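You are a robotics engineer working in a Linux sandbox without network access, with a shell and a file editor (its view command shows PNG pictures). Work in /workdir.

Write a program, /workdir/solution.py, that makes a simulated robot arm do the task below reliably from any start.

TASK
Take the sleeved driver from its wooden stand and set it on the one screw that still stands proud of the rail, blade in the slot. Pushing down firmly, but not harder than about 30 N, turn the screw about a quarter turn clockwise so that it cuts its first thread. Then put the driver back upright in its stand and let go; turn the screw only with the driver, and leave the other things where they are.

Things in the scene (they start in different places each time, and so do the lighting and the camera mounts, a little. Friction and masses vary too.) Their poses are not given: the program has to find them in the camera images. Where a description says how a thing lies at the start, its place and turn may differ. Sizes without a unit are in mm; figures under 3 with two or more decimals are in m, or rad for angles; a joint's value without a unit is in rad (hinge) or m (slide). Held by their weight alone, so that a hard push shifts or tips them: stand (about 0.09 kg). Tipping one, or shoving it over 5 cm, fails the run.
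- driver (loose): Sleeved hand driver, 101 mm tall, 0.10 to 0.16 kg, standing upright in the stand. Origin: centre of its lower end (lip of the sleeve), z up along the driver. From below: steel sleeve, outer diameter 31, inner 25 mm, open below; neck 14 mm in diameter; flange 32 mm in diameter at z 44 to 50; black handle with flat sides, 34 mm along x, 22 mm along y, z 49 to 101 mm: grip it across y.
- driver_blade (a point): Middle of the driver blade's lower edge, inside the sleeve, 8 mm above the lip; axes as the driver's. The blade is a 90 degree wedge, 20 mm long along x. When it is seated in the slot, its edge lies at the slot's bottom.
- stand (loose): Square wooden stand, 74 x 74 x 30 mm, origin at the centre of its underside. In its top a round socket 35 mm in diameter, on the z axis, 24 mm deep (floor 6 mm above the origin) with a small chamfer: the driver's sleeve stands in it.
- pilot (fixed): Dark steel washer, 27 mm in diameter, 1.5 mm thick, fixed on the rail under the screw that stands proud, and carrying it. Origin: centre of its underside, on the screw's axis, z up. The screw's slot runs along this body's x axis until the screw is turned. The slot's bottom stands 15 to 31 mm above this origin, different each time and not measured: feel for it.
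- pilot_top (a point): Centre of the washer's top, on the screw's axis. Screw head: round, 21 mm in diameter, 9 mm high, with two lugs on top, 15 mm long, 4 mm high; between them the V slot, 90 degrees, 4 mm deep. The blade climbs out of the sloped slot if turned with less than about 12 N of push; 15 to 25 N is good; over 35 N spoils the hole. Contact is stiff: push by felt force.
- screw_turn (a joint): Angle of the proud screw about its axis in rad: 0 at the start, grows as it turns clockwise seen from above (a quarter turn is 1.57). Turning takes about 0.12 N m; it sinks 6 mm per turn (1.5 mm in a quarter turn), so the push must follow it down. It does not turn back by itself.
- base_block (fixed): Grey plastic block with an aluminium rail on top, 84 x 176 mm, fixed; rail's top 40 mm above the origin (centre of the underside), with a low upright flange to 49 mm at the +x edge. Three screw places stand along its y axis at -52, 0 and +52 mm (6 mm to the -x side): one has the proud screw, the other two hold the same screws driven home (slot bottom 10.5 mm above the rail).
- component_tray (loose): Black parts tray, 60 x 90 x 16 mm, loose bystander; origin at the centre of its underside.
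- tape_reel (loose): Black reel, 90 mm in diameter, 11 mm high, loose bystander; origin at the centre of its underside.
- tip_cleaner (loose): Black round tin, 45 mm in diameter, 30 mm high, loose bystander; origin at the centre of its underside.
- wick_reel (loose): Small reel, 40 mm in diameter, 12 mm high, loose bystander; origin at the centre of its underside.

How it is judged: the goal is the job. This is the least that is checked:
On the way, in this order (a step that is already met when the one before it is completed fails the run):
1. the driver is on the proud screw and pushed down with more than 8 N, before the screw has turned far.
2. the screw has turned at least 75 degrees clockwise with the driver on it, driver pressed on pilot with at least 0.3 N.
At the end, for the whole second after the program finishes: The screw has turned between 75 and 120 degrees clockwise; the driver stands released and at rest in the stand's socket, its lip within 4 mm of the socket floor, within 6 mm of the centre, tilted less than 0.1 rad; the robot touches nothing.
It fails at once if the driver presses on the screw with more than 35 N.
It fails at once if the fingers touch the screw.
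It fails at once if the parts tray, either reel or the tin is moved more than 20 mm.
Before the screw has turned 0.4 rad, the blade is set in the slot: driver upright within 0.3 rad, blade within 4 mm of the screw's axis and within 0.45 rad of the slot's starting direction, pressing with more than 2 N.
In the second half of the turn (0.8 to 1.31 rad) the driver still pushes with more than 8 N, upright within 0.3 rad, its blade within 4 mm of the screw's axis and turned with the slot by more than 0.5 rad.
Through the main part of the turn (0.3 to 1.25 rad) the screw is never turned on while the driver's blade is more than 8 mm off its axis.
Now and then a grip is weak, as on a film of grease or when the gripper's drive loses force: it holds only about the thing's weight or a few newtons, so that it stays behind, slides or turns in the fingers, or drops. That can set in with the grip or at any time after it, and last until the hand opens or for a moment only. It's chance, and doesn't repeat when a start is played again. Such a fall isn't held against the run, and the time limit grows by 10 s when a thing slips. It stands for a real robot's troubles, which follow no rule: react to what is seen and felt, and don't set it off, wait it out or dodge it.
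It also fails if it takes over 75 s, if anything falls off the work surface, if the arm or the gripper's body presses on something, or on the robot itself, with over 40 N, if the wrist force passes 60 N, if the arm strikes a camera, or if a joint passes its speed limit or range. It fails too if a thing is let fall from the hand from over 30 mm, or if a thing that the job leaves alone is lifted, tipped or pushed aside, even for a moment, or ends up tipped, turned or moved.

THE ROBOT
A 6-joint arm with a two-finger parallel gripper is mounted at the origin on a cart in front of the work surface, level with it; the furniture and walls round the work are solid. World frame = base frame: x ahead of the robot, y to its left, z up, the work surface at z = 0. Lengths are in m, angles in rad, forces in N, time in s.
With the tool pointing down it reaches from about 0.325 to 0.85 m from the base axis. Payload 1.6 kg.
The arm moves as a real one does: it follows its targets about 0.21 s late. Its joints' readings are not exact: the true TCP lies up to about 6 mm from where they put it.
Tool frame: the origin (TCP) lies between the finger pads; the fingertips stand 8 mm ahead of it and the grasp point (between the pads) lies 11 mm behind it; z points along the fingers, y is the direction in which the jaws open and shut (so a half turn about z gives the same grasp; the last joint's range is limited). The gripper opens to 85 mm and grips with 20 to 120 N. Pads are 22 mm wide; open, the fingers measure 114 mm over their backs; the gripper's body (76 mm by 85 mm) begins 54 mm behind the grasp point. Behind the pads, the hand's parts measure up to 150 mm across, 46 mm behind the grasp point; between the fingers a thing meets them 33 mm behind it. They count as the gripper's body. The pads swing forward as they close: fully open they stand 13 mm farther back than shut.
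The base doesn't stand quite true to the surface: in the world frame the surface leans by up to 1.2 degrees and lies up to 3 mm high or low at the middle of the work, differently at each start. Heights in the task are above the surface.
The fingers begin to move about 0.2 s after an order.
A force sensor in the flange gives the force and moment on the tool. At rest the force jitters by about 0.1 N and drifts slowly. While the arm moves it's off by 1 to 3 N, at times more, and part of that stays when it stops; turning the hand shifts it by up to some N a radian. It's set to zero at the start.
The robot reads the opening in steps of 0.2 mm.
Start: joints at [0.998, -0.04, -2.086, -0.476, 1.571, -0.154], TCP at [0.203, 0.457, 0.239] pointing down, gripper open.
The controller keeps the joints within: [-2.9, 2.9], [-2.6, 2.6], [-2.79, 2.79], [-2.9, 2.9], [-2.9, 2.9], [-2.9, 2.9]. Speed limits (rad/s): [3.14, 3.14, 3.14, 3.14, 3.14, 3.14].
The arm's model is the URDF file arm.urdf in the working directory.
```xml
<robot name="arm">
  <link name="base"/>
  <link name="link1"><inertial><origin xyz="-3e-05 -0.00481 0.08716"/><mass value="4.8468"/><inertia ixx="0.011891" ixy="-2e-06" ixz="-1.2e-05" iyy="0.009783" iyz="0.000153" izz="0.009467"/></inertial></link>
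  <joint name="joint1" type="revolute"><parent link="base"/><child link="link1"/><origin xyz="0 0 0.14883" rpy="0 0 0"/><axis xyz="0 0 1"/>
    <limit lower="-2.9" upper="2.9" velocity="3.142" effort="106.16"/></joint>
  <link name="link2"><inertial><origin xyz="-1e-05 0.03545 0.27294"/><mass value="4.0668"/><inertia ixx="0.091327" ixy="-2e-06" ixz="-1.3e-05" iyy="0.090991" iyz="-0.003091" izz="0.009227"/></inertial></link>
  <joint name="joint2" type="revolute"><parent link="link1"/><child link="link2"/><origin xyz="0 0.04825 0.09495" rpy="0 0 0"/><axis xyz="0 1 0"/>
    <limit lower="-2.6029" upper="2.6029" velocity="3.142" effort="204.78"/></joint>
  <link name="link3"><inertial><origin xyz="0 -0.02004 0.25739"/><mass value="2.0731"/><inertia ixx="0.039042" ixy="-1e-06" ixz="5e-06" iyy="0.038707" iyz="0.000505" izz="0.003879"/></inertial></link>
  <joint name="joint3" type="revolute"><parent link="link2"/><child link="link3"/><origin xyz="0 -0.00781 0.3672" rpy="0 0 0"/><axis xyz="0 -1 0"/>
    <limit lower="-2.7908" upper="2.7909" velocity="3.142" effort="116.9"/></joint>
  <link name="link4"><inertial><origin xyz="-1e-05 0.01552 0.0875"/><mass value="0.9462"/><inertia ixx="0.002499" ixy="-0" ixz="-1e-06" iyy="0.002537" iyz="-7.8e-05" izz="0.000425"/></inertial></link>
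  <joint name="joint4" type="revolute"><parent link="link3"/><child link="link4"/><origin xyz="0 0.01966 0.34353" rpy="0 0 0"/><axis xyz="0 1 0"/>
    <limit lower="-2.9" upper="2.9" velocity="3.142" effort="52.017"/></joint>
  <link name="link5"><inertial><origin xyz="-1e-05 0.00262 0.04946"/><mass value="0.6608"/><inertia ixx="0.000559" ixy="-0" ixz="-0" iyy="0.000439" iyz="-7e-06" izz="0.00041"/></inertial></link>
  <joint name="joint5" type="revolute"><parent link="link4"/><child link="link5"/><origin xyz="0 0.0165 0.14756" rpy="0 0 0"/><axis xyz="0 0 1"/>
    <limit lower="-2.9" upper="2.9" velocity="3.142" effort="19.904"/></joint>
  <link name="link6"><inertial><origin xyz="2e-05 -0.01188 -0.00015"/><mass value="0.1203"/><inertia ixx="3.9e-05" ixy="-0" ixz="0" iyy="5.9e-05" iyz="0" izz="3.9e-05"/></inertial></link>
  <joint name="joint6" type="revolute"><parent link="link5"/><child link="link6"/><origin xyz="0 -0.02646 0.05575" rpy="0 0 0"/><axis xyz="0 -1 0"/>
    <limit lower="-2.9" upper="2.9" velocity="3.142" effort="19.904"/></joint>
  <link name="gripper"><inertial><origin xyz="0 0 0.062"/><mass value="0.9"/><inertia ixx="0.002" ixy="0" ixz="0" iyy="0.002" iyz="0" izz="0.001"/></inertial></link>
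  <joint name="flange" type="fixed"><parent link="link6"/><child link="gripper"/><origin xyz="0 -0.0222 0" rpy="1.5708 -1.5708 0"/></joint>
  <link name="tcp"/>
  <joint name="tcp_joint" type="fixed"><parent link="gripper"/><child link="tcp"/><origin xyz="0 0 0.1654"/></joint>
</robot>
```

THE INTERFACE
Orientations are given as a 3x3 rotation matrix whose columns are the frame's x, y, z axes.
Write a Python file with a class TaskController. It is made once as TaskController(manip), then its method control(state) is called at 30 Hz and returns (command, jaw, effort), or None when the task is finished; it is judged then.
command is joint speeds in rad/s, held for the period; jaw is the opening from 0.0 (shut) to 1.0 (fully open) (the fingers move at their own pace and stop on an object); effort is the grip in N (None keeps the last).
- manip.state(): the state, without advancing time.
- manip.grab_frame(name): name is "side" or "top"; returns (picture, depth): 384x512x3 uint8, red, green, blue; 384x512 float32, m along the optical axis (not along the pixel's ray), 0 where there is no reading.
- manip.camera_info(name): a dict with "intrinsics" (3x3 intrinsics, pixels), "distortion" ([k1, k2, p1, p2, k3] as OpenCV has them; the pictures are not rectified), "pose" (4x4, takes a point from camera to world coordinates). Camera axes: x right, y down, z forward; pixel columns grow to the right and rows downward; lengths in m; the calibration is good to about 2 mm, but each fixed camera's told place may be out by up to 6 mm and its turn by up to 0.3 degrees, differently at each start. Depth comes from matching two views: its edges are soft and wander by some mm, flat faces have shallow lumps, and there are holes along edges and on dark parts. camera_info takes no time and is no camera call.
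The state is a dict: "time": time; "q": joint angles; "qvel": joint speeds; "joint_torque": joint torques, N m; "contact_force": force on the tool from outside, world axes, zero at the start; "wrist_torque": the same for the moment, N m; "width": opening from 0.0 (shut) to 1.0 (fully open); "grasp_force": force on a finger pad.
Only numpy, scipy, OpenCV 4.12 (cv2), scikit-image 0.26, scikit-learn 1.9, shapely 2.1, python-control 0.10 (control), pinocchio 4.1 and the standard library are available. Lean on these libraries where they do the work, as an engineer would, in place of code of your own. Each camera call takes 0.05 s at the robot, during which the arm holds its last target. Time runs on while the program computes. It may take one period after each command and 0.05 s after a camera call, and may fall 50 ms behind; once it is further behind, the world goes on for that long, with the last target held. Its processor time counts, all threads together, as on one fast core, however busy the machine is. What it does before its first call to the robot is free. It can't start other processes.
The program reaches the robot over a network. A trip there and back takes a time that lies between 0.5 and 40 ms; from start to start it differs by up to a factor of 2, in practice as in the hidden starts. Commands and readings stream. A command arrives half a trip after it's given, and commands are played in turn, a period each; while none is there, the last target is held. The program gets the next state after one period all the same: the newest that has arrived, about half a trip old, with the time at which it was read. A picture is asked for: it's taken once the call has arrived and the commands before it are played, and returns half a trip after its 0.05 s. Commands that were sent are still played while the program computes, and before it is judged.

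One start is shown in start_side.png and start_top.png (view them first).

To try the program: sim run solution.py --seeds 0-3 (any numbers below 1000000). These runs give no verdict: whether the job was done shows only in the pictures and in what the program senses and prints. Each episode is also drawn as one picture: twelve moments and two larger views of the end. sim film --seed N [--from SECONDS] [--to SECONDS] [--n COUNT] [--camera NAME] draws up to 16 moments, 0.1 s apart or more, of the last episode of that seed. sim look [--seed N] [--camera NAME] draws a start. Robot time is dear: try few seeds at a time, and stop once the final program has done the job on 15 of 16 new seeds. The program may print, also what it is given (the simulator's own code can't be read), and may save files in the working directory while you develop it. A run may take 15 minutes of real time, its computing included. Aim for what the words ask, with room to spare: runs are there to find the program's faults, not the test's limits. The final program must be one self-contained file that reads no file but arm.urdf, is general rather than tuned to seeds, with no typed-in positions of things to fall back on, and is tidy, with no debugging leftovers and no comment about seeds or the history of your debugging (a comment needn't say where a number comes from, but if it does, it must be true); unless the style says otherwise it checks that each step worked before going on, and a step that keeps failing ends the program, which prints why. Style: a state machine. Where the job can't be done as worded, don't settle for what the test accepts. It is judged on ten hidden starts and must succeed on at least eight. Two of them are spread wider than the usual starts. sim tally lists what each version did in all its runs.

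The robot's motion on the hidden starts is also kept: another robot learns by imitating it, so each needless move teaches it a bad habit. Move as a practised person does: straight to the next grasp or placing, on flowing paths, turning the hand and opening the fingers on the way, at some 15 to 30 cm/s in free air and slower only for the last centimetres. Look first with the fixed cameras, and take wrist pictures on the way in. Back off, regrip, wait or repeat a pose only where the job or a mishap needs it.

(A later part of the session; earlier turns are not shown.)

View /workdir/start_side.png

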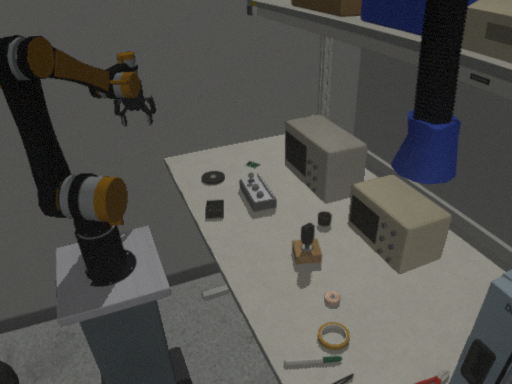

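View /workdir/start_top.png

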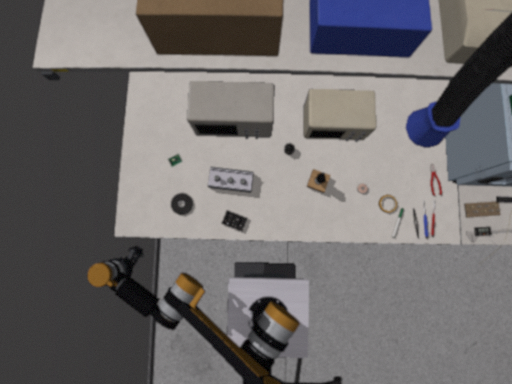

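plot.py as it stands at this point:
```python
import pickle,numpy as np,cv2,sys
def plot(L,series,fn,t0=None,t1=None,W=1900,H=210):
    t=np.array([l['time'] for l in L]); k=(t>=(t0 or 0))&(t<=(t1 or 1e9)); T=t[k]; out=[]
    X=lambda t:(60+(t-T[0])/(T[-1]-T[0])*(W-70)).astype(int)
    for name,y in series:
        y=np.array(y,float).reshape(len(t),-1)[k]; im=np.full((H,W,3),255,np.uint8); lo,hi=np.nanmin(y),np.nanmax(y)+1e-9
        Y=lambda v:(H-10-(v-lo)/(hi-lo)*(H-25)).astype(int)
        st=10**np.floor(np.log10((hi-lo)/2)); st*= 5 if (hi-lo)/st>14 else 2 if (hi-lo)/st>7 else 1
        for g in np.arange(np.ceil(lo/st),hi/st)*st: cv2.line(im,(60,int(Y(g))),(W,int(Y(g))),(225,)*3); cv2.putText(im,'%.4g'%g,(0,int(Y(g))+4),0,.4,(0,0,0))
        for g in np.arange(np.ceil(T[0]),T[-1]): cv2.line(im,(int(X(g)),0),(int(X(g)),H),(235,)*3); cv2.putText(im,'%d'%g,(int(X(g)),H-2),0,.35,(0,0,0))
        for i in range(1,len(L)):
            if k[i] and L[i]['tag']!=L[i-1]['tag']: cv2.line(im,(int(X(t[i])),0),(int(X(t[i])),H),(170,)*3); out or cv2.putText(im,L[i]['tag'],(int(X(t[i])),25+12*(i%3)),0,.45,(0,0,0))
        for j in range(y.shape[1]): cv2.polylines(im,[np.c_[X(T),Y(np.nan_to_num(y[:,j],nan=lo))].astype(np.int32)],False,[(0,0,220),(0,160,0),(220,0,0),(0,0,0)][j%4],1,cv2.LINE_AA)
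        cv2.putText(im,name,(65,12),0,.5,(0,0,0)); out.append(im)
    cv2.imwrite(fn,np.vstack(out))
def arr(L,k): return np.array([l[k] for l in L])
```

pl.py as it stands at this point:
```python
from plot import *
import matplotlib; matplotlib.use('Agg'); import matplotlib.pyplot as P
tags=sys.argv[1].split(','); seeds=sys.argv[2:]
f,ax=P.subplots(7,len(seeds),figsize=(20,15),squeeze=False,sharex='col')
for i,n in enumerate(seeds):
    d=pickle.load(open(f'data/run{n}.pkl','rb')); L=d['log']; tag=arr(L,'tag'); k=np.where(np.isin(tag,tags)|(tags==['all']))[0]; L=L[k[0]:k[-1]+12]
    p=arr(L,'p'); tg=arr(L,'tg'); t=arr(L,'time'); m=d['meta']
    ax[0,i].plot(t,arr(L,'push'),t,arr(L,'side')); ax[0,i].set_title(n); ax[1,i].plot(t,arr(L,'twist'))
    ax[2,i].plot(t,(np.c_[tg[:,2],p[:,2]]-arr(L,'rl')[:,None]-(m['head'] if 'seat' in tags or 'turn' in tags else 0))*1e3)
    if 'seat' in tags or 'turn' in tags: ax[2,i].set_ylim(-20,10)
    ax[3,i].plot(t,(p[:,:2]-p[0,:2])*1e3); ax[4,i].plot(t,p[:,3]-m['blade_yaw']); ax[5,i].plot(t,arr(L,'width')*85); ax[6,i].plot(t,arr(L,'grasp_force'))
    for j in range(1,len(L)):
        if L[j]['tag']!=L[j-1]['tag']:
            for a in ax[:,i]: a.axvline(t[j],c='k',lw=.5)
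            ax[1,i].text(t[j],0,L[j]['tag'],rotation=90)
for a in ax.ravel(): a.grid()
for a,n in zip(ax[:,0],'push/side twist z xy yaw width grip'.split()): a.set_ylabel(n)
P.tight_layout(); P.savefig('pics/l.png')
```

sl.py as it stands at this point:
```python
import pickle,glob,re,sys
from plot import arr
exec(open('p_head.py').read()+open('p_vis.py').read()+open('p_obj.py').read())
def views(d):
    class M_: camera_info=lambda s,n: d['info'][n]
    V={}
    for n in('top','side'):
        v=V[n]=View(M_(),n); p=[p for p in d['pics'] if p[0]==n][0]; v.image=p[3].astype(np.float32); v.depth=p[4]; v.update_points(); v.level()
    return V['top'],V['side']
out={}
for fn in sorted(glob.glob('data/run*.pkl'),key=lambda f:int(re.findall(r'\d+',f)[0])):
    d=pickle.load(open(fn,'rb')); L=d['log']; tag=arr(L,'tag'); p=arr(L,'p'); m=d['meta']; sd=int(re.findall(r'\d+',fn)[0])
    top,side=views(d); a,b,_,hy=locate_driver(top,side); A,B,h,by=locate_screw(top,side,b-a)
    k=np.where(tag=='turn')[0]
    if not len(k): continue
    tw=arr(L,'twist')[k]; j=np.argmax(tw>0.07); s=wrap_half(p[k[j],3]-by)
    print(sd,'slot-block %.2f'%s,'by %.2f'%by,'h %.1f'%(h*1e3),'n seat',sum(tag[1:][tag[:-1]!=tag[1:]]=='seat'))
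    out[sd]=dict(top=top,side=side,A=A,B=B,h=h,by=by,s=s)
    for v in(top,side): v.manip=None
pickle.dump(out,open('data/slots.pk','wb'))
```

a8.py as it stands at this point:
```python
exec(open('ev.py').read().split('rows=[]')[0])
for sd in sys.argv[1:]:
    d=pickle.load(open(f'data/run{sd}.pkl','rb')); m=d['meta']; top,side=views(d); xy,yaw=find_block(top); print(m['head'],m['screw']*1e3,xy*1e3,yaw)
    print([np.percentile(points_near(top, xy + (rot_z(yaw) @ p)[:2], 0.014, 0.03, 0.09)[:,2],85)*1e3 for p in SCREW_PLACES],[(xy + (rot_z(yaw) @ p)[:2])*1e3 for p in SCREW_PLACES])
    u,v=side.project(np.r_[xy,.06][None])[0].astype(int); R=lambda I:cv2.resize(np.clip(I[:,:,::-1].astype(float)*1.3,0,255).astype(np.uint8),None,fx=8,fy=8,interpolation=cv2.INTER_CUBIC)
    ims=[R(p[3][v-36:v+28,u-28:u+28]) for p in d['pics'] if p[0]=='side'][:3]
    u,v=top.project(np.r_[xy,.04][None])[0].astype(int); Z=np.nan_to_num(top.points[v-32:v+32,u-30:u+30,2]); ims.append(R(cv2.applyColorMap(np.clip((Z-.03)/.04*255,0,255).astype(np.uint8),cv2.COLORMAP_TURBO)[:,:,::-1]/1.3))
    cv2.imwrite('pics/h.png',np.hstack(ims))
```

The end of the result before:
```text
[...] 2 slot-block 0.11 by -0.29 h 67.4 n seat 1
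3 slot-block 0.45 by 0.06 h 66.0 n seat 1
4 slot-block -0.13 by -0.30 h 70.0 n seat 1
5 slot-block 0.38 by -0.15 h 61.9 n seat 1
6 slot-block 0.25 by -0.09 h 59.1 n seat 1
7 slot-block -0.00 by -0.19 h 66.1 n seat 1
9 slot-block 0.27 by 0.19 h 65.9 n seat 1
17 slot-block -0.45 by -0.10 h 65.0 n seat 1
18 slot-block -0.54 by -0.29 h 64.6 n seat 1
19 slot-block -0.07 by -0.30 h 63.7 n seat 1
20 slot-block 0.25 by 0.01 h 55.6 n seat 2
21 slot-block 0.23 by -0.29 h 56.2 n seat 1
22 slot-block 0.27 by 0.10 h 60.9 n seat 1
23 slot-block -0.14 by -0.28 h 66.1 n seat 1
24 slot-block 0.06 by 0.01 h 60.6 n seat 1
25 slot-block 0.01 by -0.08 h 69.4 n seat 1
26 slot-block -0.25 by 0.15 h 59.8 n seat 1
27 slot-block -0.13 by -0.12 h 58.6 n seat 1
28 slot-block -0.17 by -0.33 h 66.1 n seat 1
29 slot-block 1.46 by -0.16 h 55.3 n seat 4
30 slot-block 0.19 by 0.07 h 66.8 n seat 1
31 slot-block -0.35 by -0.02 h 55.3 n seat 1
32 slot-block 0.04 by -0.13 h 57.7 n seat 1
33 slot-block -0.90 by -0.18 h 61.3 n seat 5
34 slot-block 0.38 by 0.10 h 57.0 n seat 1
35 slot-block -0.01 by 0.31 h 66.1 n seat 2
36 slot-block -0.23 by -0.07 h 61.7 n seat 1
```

```bash
cd /workdir && cat > sv.py <<'E'
import pickle
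exec(open('p_head.py').read()+open('p_vis.py').read()+open('p_obj.py').read())
D=pickle.load(open('data/slots.pk','rb')); T=[]
for sd,d in sorted(D.items(),key=lambda x:x[1]['s']):
    if sd in(29,33): continue
    ims=[]
    for v,xy in((d['top'],d['A']),(d['side'],d['B'])):
        c=v.project(np.array([[*xy,d['h']]]))[0]; Z=10; R=13
        Mx=np.array([[Z,0,R*Z-Z*c[0]],[0,Z,R*Z-Z*c[1]]]); im=cv2.warpAffine(v.image,Mx,(2*R*Z,2*R*Z),flags=cv2.INTER_CUBIC)
        im=(np.clip(im/np.percentile(im,95),0,1)**.7*255).astype(np.uint8)[...,::-1].copy()
        a=d['by']+d['s']
        for sg in(1,-1):
            q=v.project(np.array([[*(xy+sg*r*np.array([np.cos(a),np.sin(a)])),d['h']] for r in(.013,.022)])); q=(q@Mx[:,:2].T+Mx[:,2]).astype(int); cv2.line(im,tuple(q[0]),tuple(q[1]),(0,0,255),1)
        cv2.putText(im,'%d %.2f'%(sd,d['s']),(3,15),0,.5,(0,255,0)); ims.append(im)
    T.append(np.hstack(ims))
T+= [T[0]*0]*(-len(T)%4)
cv2.imwrite('pics/h.png',np.vstack([np.hstack(T[i:i+4]) for i in range(0,len(T),4)]))
E
OMP_NUM_THREADS=1 python3 sv.py
```

View /workdir/pics/h.png

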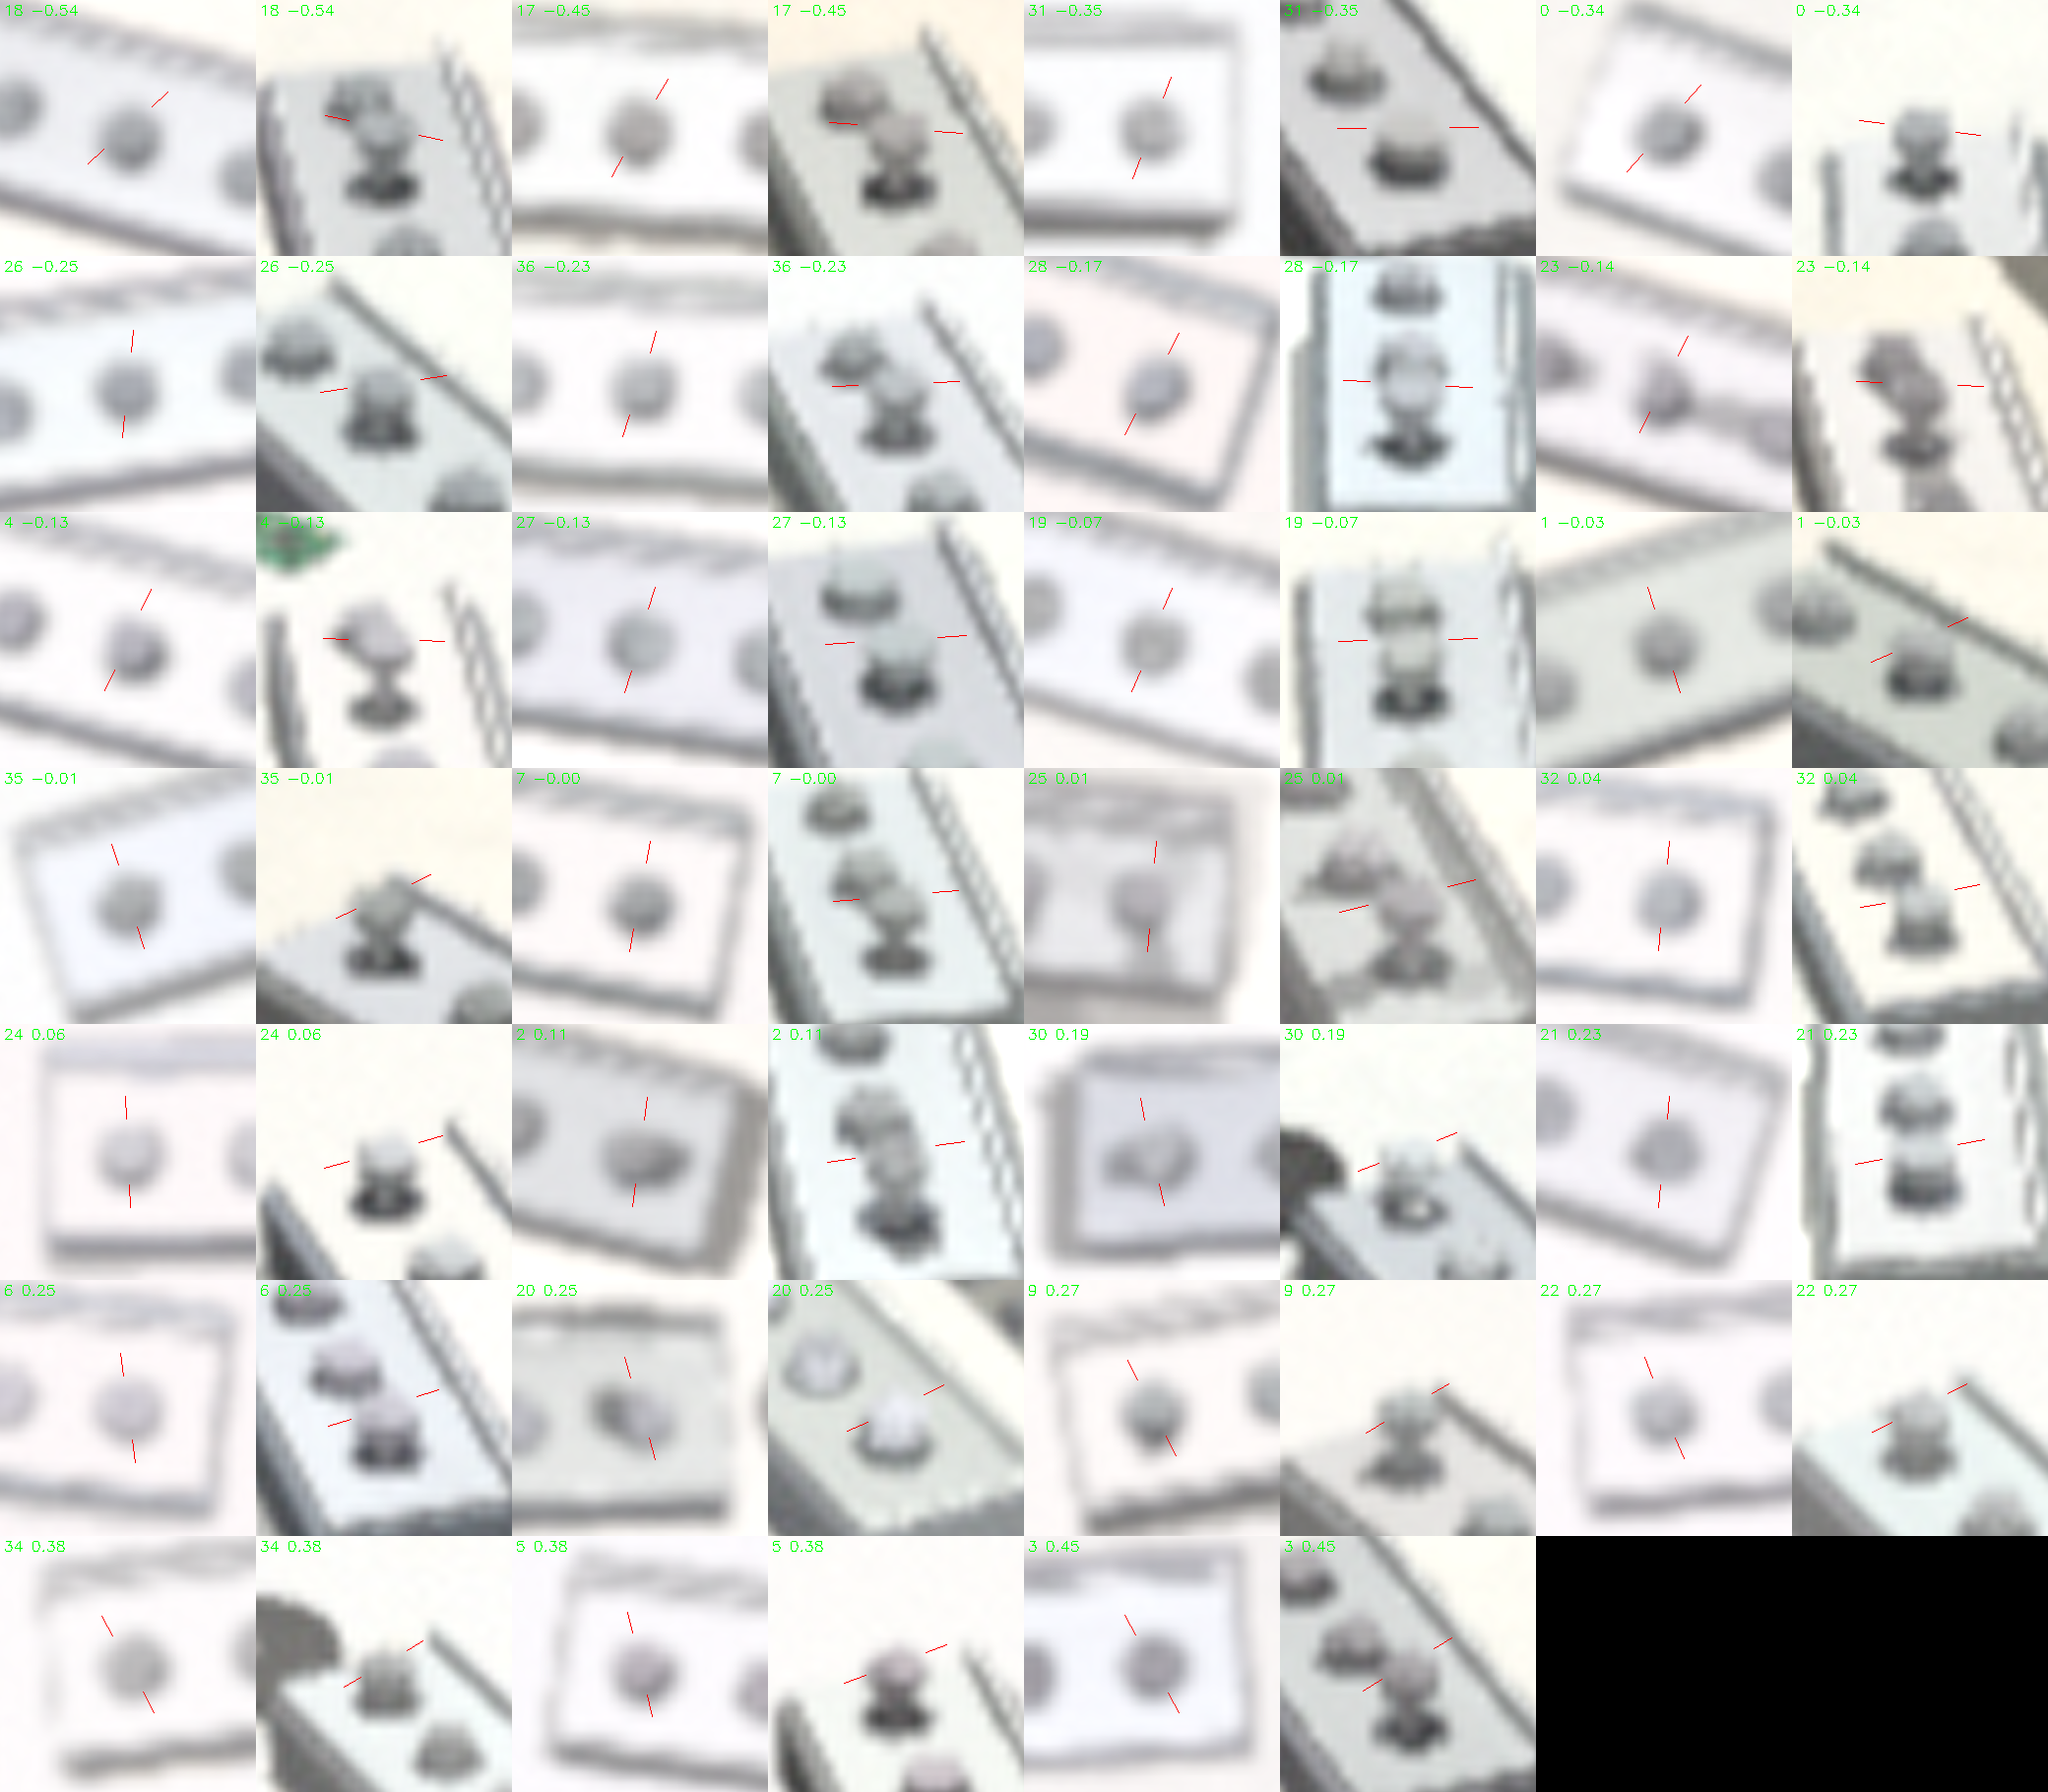

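```bash
cd /workdir && cat > eo.py <<'E'
import pickle,glob,re,sys
from plot import arr
exec(open('p_head.py').read()+open('p_vis.py').read()+open('p_obj.py').read())
np.set_printoptions(precision=1,suppress=True,linewidth=170)
def views(d):
    class M_: camera_info=lambda s,n: d['info'][n]
    V={}
    for n in('top','side'):
        v=V[n]=View(M_(),n); p=[p for p in d['pics'] if p[0]==n][0]; v.image=p[3].astype(np.float32); v.depth=p[4]; v.update_points(); v.level()
    return V['top'],V['side']
rows=[]
for fn in sorted(glob.glob('data/run*.pkl'),key=lambda f:int(re.findall(r'\d+',f)[0])):
    d=pickle.load(open(fn,'rb')); L=d['log']; tag=arr(L,'tag'); p=arr(L,'p'); m=d['meta']; sd=int(re.findall(r'\d+',fn)[0])
    aims=[q for q in d['pics'] if q[1]=='aim']
    if len(aims)!=1 or 'turn' not in tag or 'regrip' in tag or 'recover' in tag or arr(L,'grasp_force')[np.isin(tag,['carry','turn'])].min()<50 or sd in(21,1): continue
    k=np.where(tag=='turn')[0]; k=k[(p[k,3]<p[k[-1],3]+1.35)&(p[k,3]>p[k[-1],3]+.05)]
    y=p[k,3]; c,s=np.cos(y),np.sin(y); o=y*0
    A=np.r_[np.c_[o+1,o,-c],np.c_[o,o+1,-s]]; w=np.linalg.lstsq(A,np.r_[p[k,0],p[k,1]],rcond=None)[0]
    g=np.where(tag=='carry')[0][0]; tcp=p[g,2]-.006
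    top,side=views(d); a,b,_,hy=locate_driver(top,side); A_,B,h,by=locate_screw(top,side,b-a)
    bg=side.image; side.image=aims[0][3].astype(np.float32); side.depth=aims[0][4]; side.update_points()
    pa=p[np.where(tag=='aim')[0][0]]; lip=np.r_[pa[:2]+(B-A_)/2,pa[2]-tcp]; both=locate_held(side,bg,lip,pa[3],h+.008)
    r=np.r_[sd,w[2]*1e3,p[g,3],pa[3],(a-p[g,:2])*1e3,(b-p[g,:2])*1e3,(both[:2]-pa[:2])*1e3,(A_-w[:2])*1e3,(B-w[:2])*1e3,p[g,:2]*1e3,w[:2]*1e3]
    rows.append(r); print(r)
R=np.array(rows); print('seed e gyaw ayaw | top-G | side-G | seen-pose | screw top-arm | screw side-arm | G | screw'); print(R.mean(0)); print(R.std(0)); np.save('data/eo.npy',R)
E
OMP_NUM_THREADS=1 python3 eo.py; OMP_NUM_THREADS=1 python3 pl.py all 26 29 33
```

View /workdir/pics/l.png

```text
[   0.     1.8   -0.3   -0.5    1.8    1.2   -2.9    1.    -0.2   -0.6    1.7   -4.8   -4.1   -3.6  440.5 -208.2  498.   174.5]
[   2.    -1.1    0.7   -0.3   -0.    -0.7   -1.7    2.5   -1.2    1.6    0.5   -2.8   -2.4   -1.6  526.3 -328.2  509.4  -20.2]
[   3.    -0.9    0.8    0.7   -4.    -3.4   -0.9    2.2    2.9    1.    -2.1   -7.5    3.2    0.4  463.2 -168.2  410.3  120.1]
[   4.     5.8    0.7   -0.3   -4.2    3.7    1.1    0.4    3.8   -5.6   -5.8   -4.    -3.2   -4.3  497.  -143.7  579.2  199.3]
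[   5.     5.8    0.4   -0.2   -0.1    2.9   -0.1    0.1    1.9   -4.7   -3.2   -4.1   -4.3   -3.   550.  -337.5  569.2  141.6]
[   6.    -3.    -0.3    0.5   -3.9   -1.9    0.5    4.4    2.4    1.9   -2.4   -5.7    3.5    1.8  513.8 -170.6  471.9  116.2]
[   7.     1.3    0.4   -0.2    0.5   -1.1   -2.5    1.    -2.5    1.2   -1.    -3.8   -4.9    1.9  598.9 -253.   546.   114.7]
[   9.    -0.5    0.9    0.1    4.1   -1.2   -5.3    3.2   -5.7    4.8    3.3   -2.6   -8.2    1.6  529.7 -258.8  578.6   90. ]
[  18.     0.6    0.     0.3   -0.7   -0.    -3.6    0.5   -1.7    4.9    1.3    1.6   -2.9    4.1  608.3 -248.8  588.8  106.4]
[  19.    -1.1   -0.2   -0.4   -0.6    4.3   -3.    -2.3   -1.8   -0.8    0.5    4.4   -1.8    0.   455.4 -288.8  433.6   61.8]
[  22.     5.1    0.1   -0.    -0.3    2.5   -2.3    0.3    1.5   -5.1   -2.9   -4.4   -4.7   -6.5  575.4 -310.9  516.8   69.2]
[  27.     0.3    0.8   -0.2    0.3    1.5   -4.1    0.3   -0.8   -2.5   -0.2   -3.8   -2.7   -2.6  481.  -341.8  465.8   -8.6]
[  28.     3.4   -0.2   -0.4   -1.5    3.9   -1.8   -1.4    0.6   -2.4   -4.3    3.6   -3.5   -0.9  368.2 -215.7  443.2  158.4]
[ 30.    3.7  -0.1  -0.1  -6.4  -2.7   1.1   2.5   4.    3.3  -5.9  -5.6   1.6   1.5 474.2 -84.9 451.9 267.6]
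[  31.     3.9    0.5   -0.1    4.6    4.3   -6.9   -4.6   -5.1   -5.6    2.     0.8   -9.8   -5.6  504.1 -223.   501.1  -14.9]
[  32.    -5.8    1.    -0.2   -1.6    3.6   -0.7   -2.8   -4.4    4.4   -1.6    5.3   -0.4    1.9  481.3 -142.6  506.7  183. ]
[ 34.    4.6   0.3  -0.   -3.8  -2.2   2.    2.2   8.6  -2.9  -3.2 -10.3   4.1  -3.2 523.8 -89.2 496.1 311.2]
[  36.     6.8    0.2   -0.2   -2.1   -0.1    0.8    1.5    4.9   -3.2   -6.    -5.5   -2.9   -3.   485.  -152.9  494.9  160.3]
seed e gyaw ayaw | top-G | side-G | seen-pose | screw top-arm | screw side-arm | G | screw
[  17.4    1.7    0.3   -0.1   -1.     0.8   -1.7    0.6    0.4   -0.6   -1.6   -2.7   -2.4   -1.2  504.2 -220.4  503.4  123.9]
[12.5  3.3  0.4  0.3  2.8  2.5  2.3  2.2  3.6  3.5  2.8  4.1  3.6  2.9 56.6 79.5 51.3 87. ]
```

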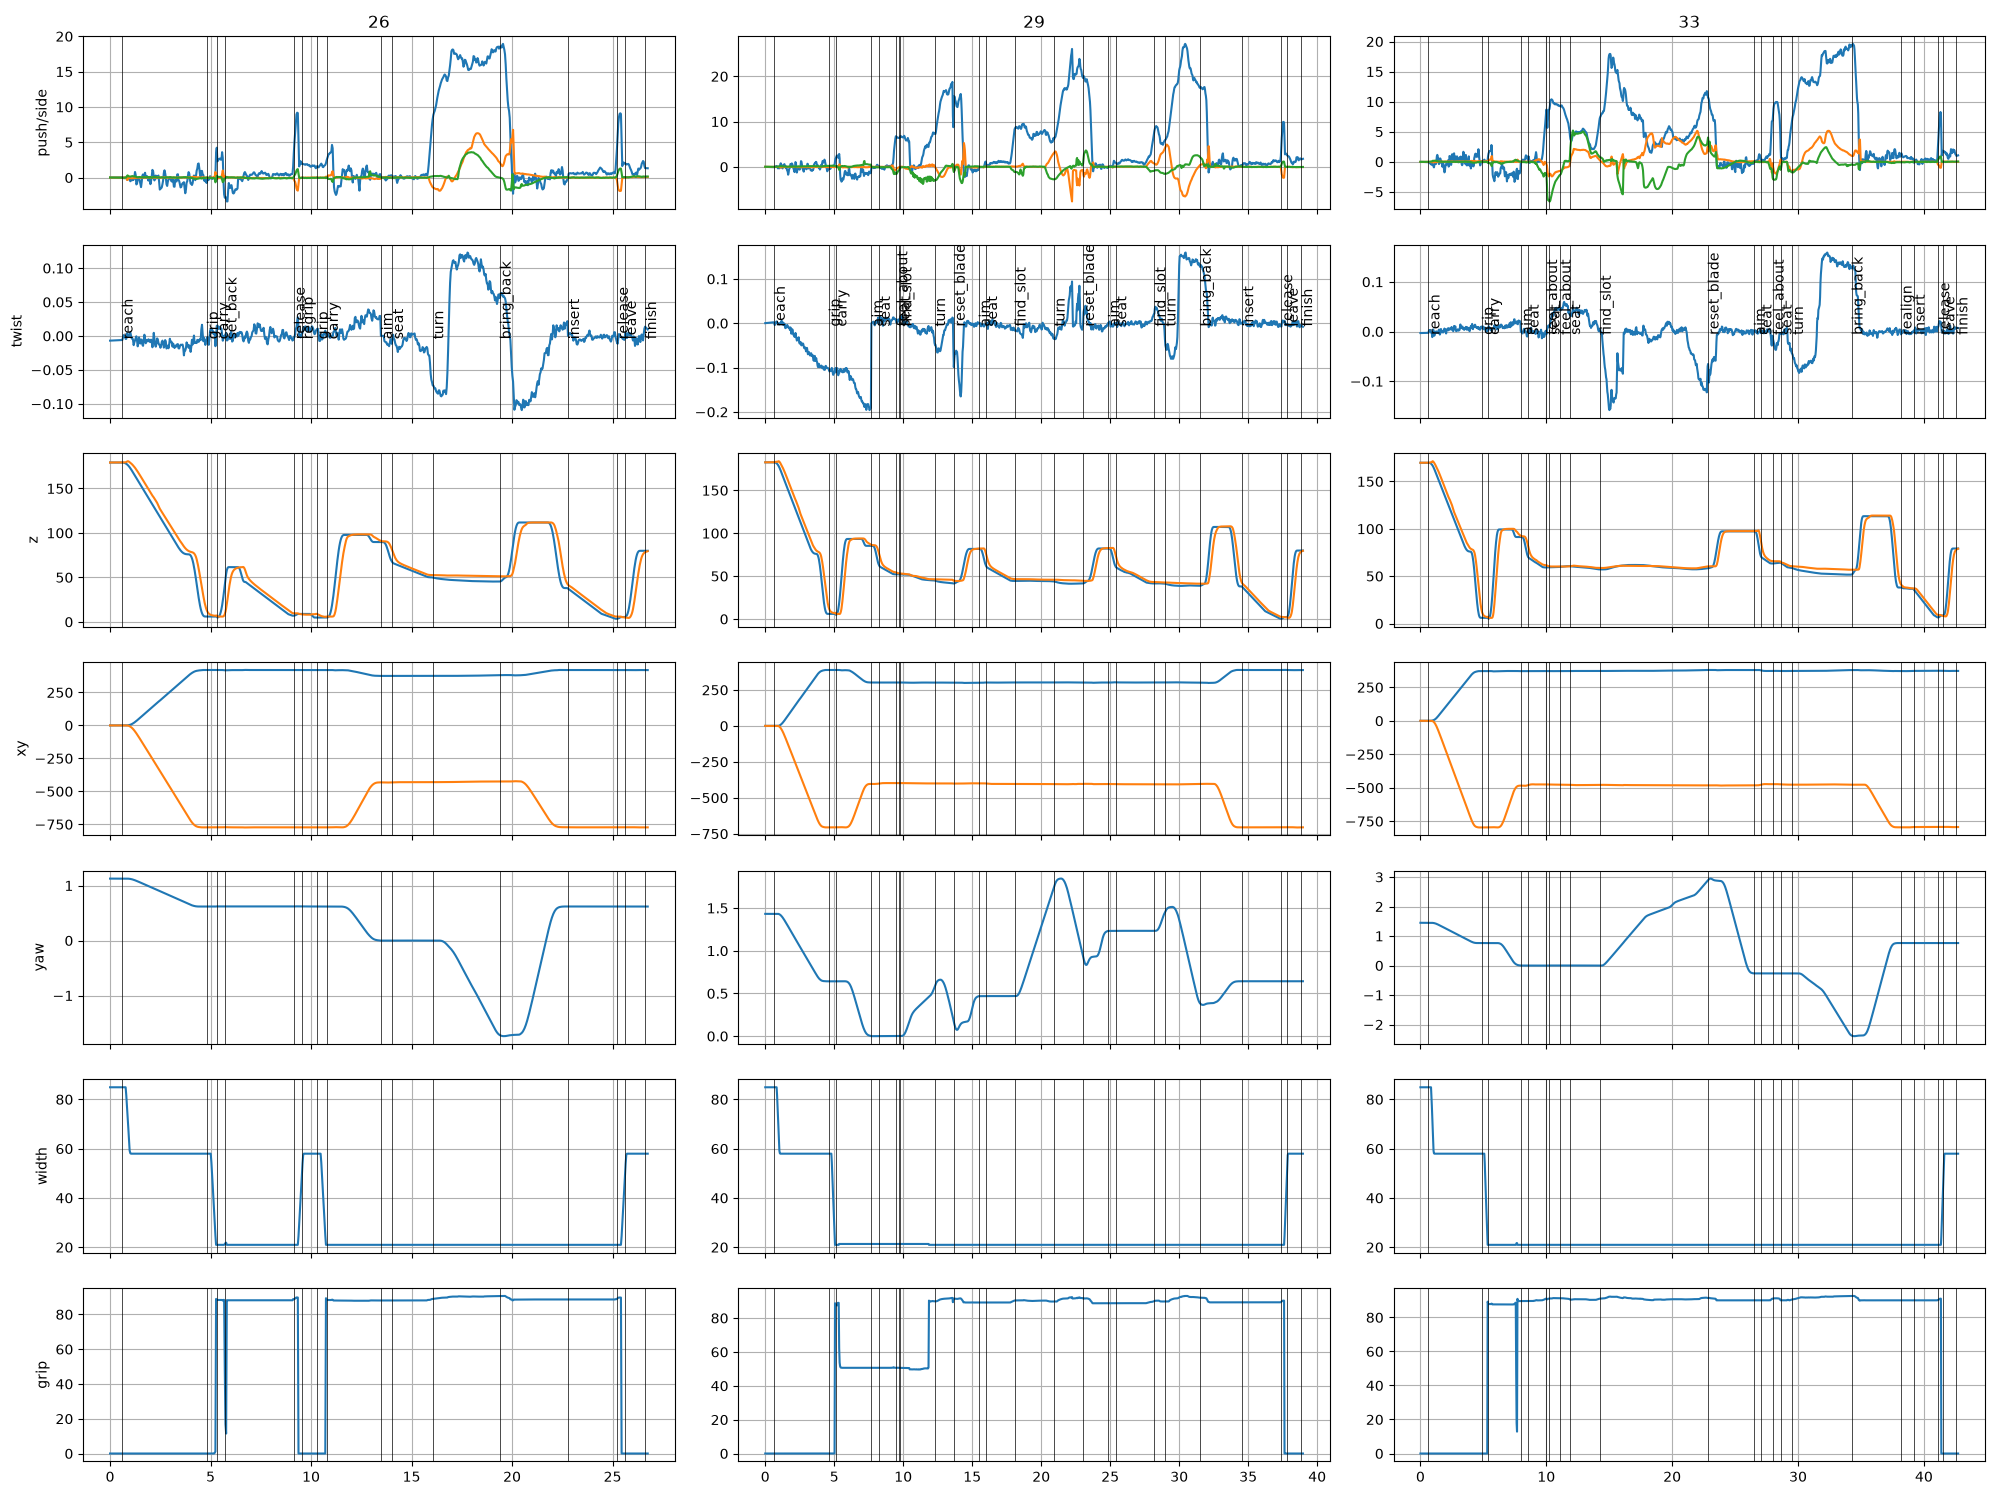

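```bash
cd /workdir && cat > eo2.py <<'E'
import numpy as np
np.set_printoptions(precision=1,suppress=True,linewidth=170)
R=np.load('data/eo.npy'); e=R[:,1]
for k in(0,.5,.7,1):
  for lam in(.1,.25,.5):
    est=[]
    for r in R:
        pg=r[2]-k*np.arctan2(r[15],r[14]); pa=r[3]-k*np.arctan2(r[17],r[16])
        m=r[8:10]-(r[12:14]-r[10:12])/2
        X=lambda a:np.array([np.cos(a),np.sin(a)]); Y=lambda a:X(a+np.pi/2)
        H=np.array([X(pa)-X(pg),Y(pa)]); z=np.array([m@X(r[3]),m@Y(r[3])])
        u=np.linalg.solve(H.T@H+lam*np.eye(2),H.T@z); est.append(-u@X(pg))
    est=np.array(est); print(k,lam,'rms e %.1f resid %.1f mean %.1f max %.1f'%(np.sqrt(np.mean(e**2)),np.sqrt(np.mean((e-est)**2)),np.mean(e-est),abs(e-est).max()),'slope %.2f'%(est@e/(est@est)))
    if k==.7 and lam==.25: print(e);print(est)
E
python3 eo2.py
```

```text
0 0.1 rms e 3.7 resid 3.1 mean 1.5 max 6.9 slope 1.29
0 0.25 rms e 3.7 resid 2.9 mean 1.5 max 6.1 slope 1.85
0 0.5 rms e 3.7 resid 2.9 mean 1.5 max 6.0 slope 2.25
0.5 0.1 rms e 3.7 resid 2.9 mean 1.2 max 6.0 slope 1.08
0.5 0.25 rms e 3.7 resid 2.6 mean 1.2 max 5.4 slope 1.52
0.5 0.5 rms e 3.7 resid 2.6 mean 1.2 max 5.4 slope 1.87
0.7 0.1 rms e 3.7 resid 2.8 mean 1.0 max 5.4 slope 1.03
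0.7 0.25 rms e 3.7 resid 2.5 mean 1.1 max 5.1 slope 1.42
[ 1.8 -1.1 -0.9  5.8  5.8 -3.   1.3 -0.5  0.6 -1.1  5.1  0.3  3.4  3.7  3.9 -5.8  4.6  6.8]
[-0.8 -0.8  1.7  3.5  3.4 -0.3  1.4 -2.1 -0.4 -0.4  1.6  2.2 -0.1  0.   1.5 -4.3  3.2  1.7]
0.7 0.5 rms e 3.7 resid 2.5 mean 1.2 max 5.1 slope 1.75
1 0.1 rms e 3.7 resid 2.6 mean 0.8 max 4.7 slope 0.99
1 0.25 rms e 3.7 resid 2.4 mean 0.9 max 4.6 slope 1.31
1 0.5 rms e 3.7 resid 2.4 mean 1.1 max 4.7 slope 1.61
```

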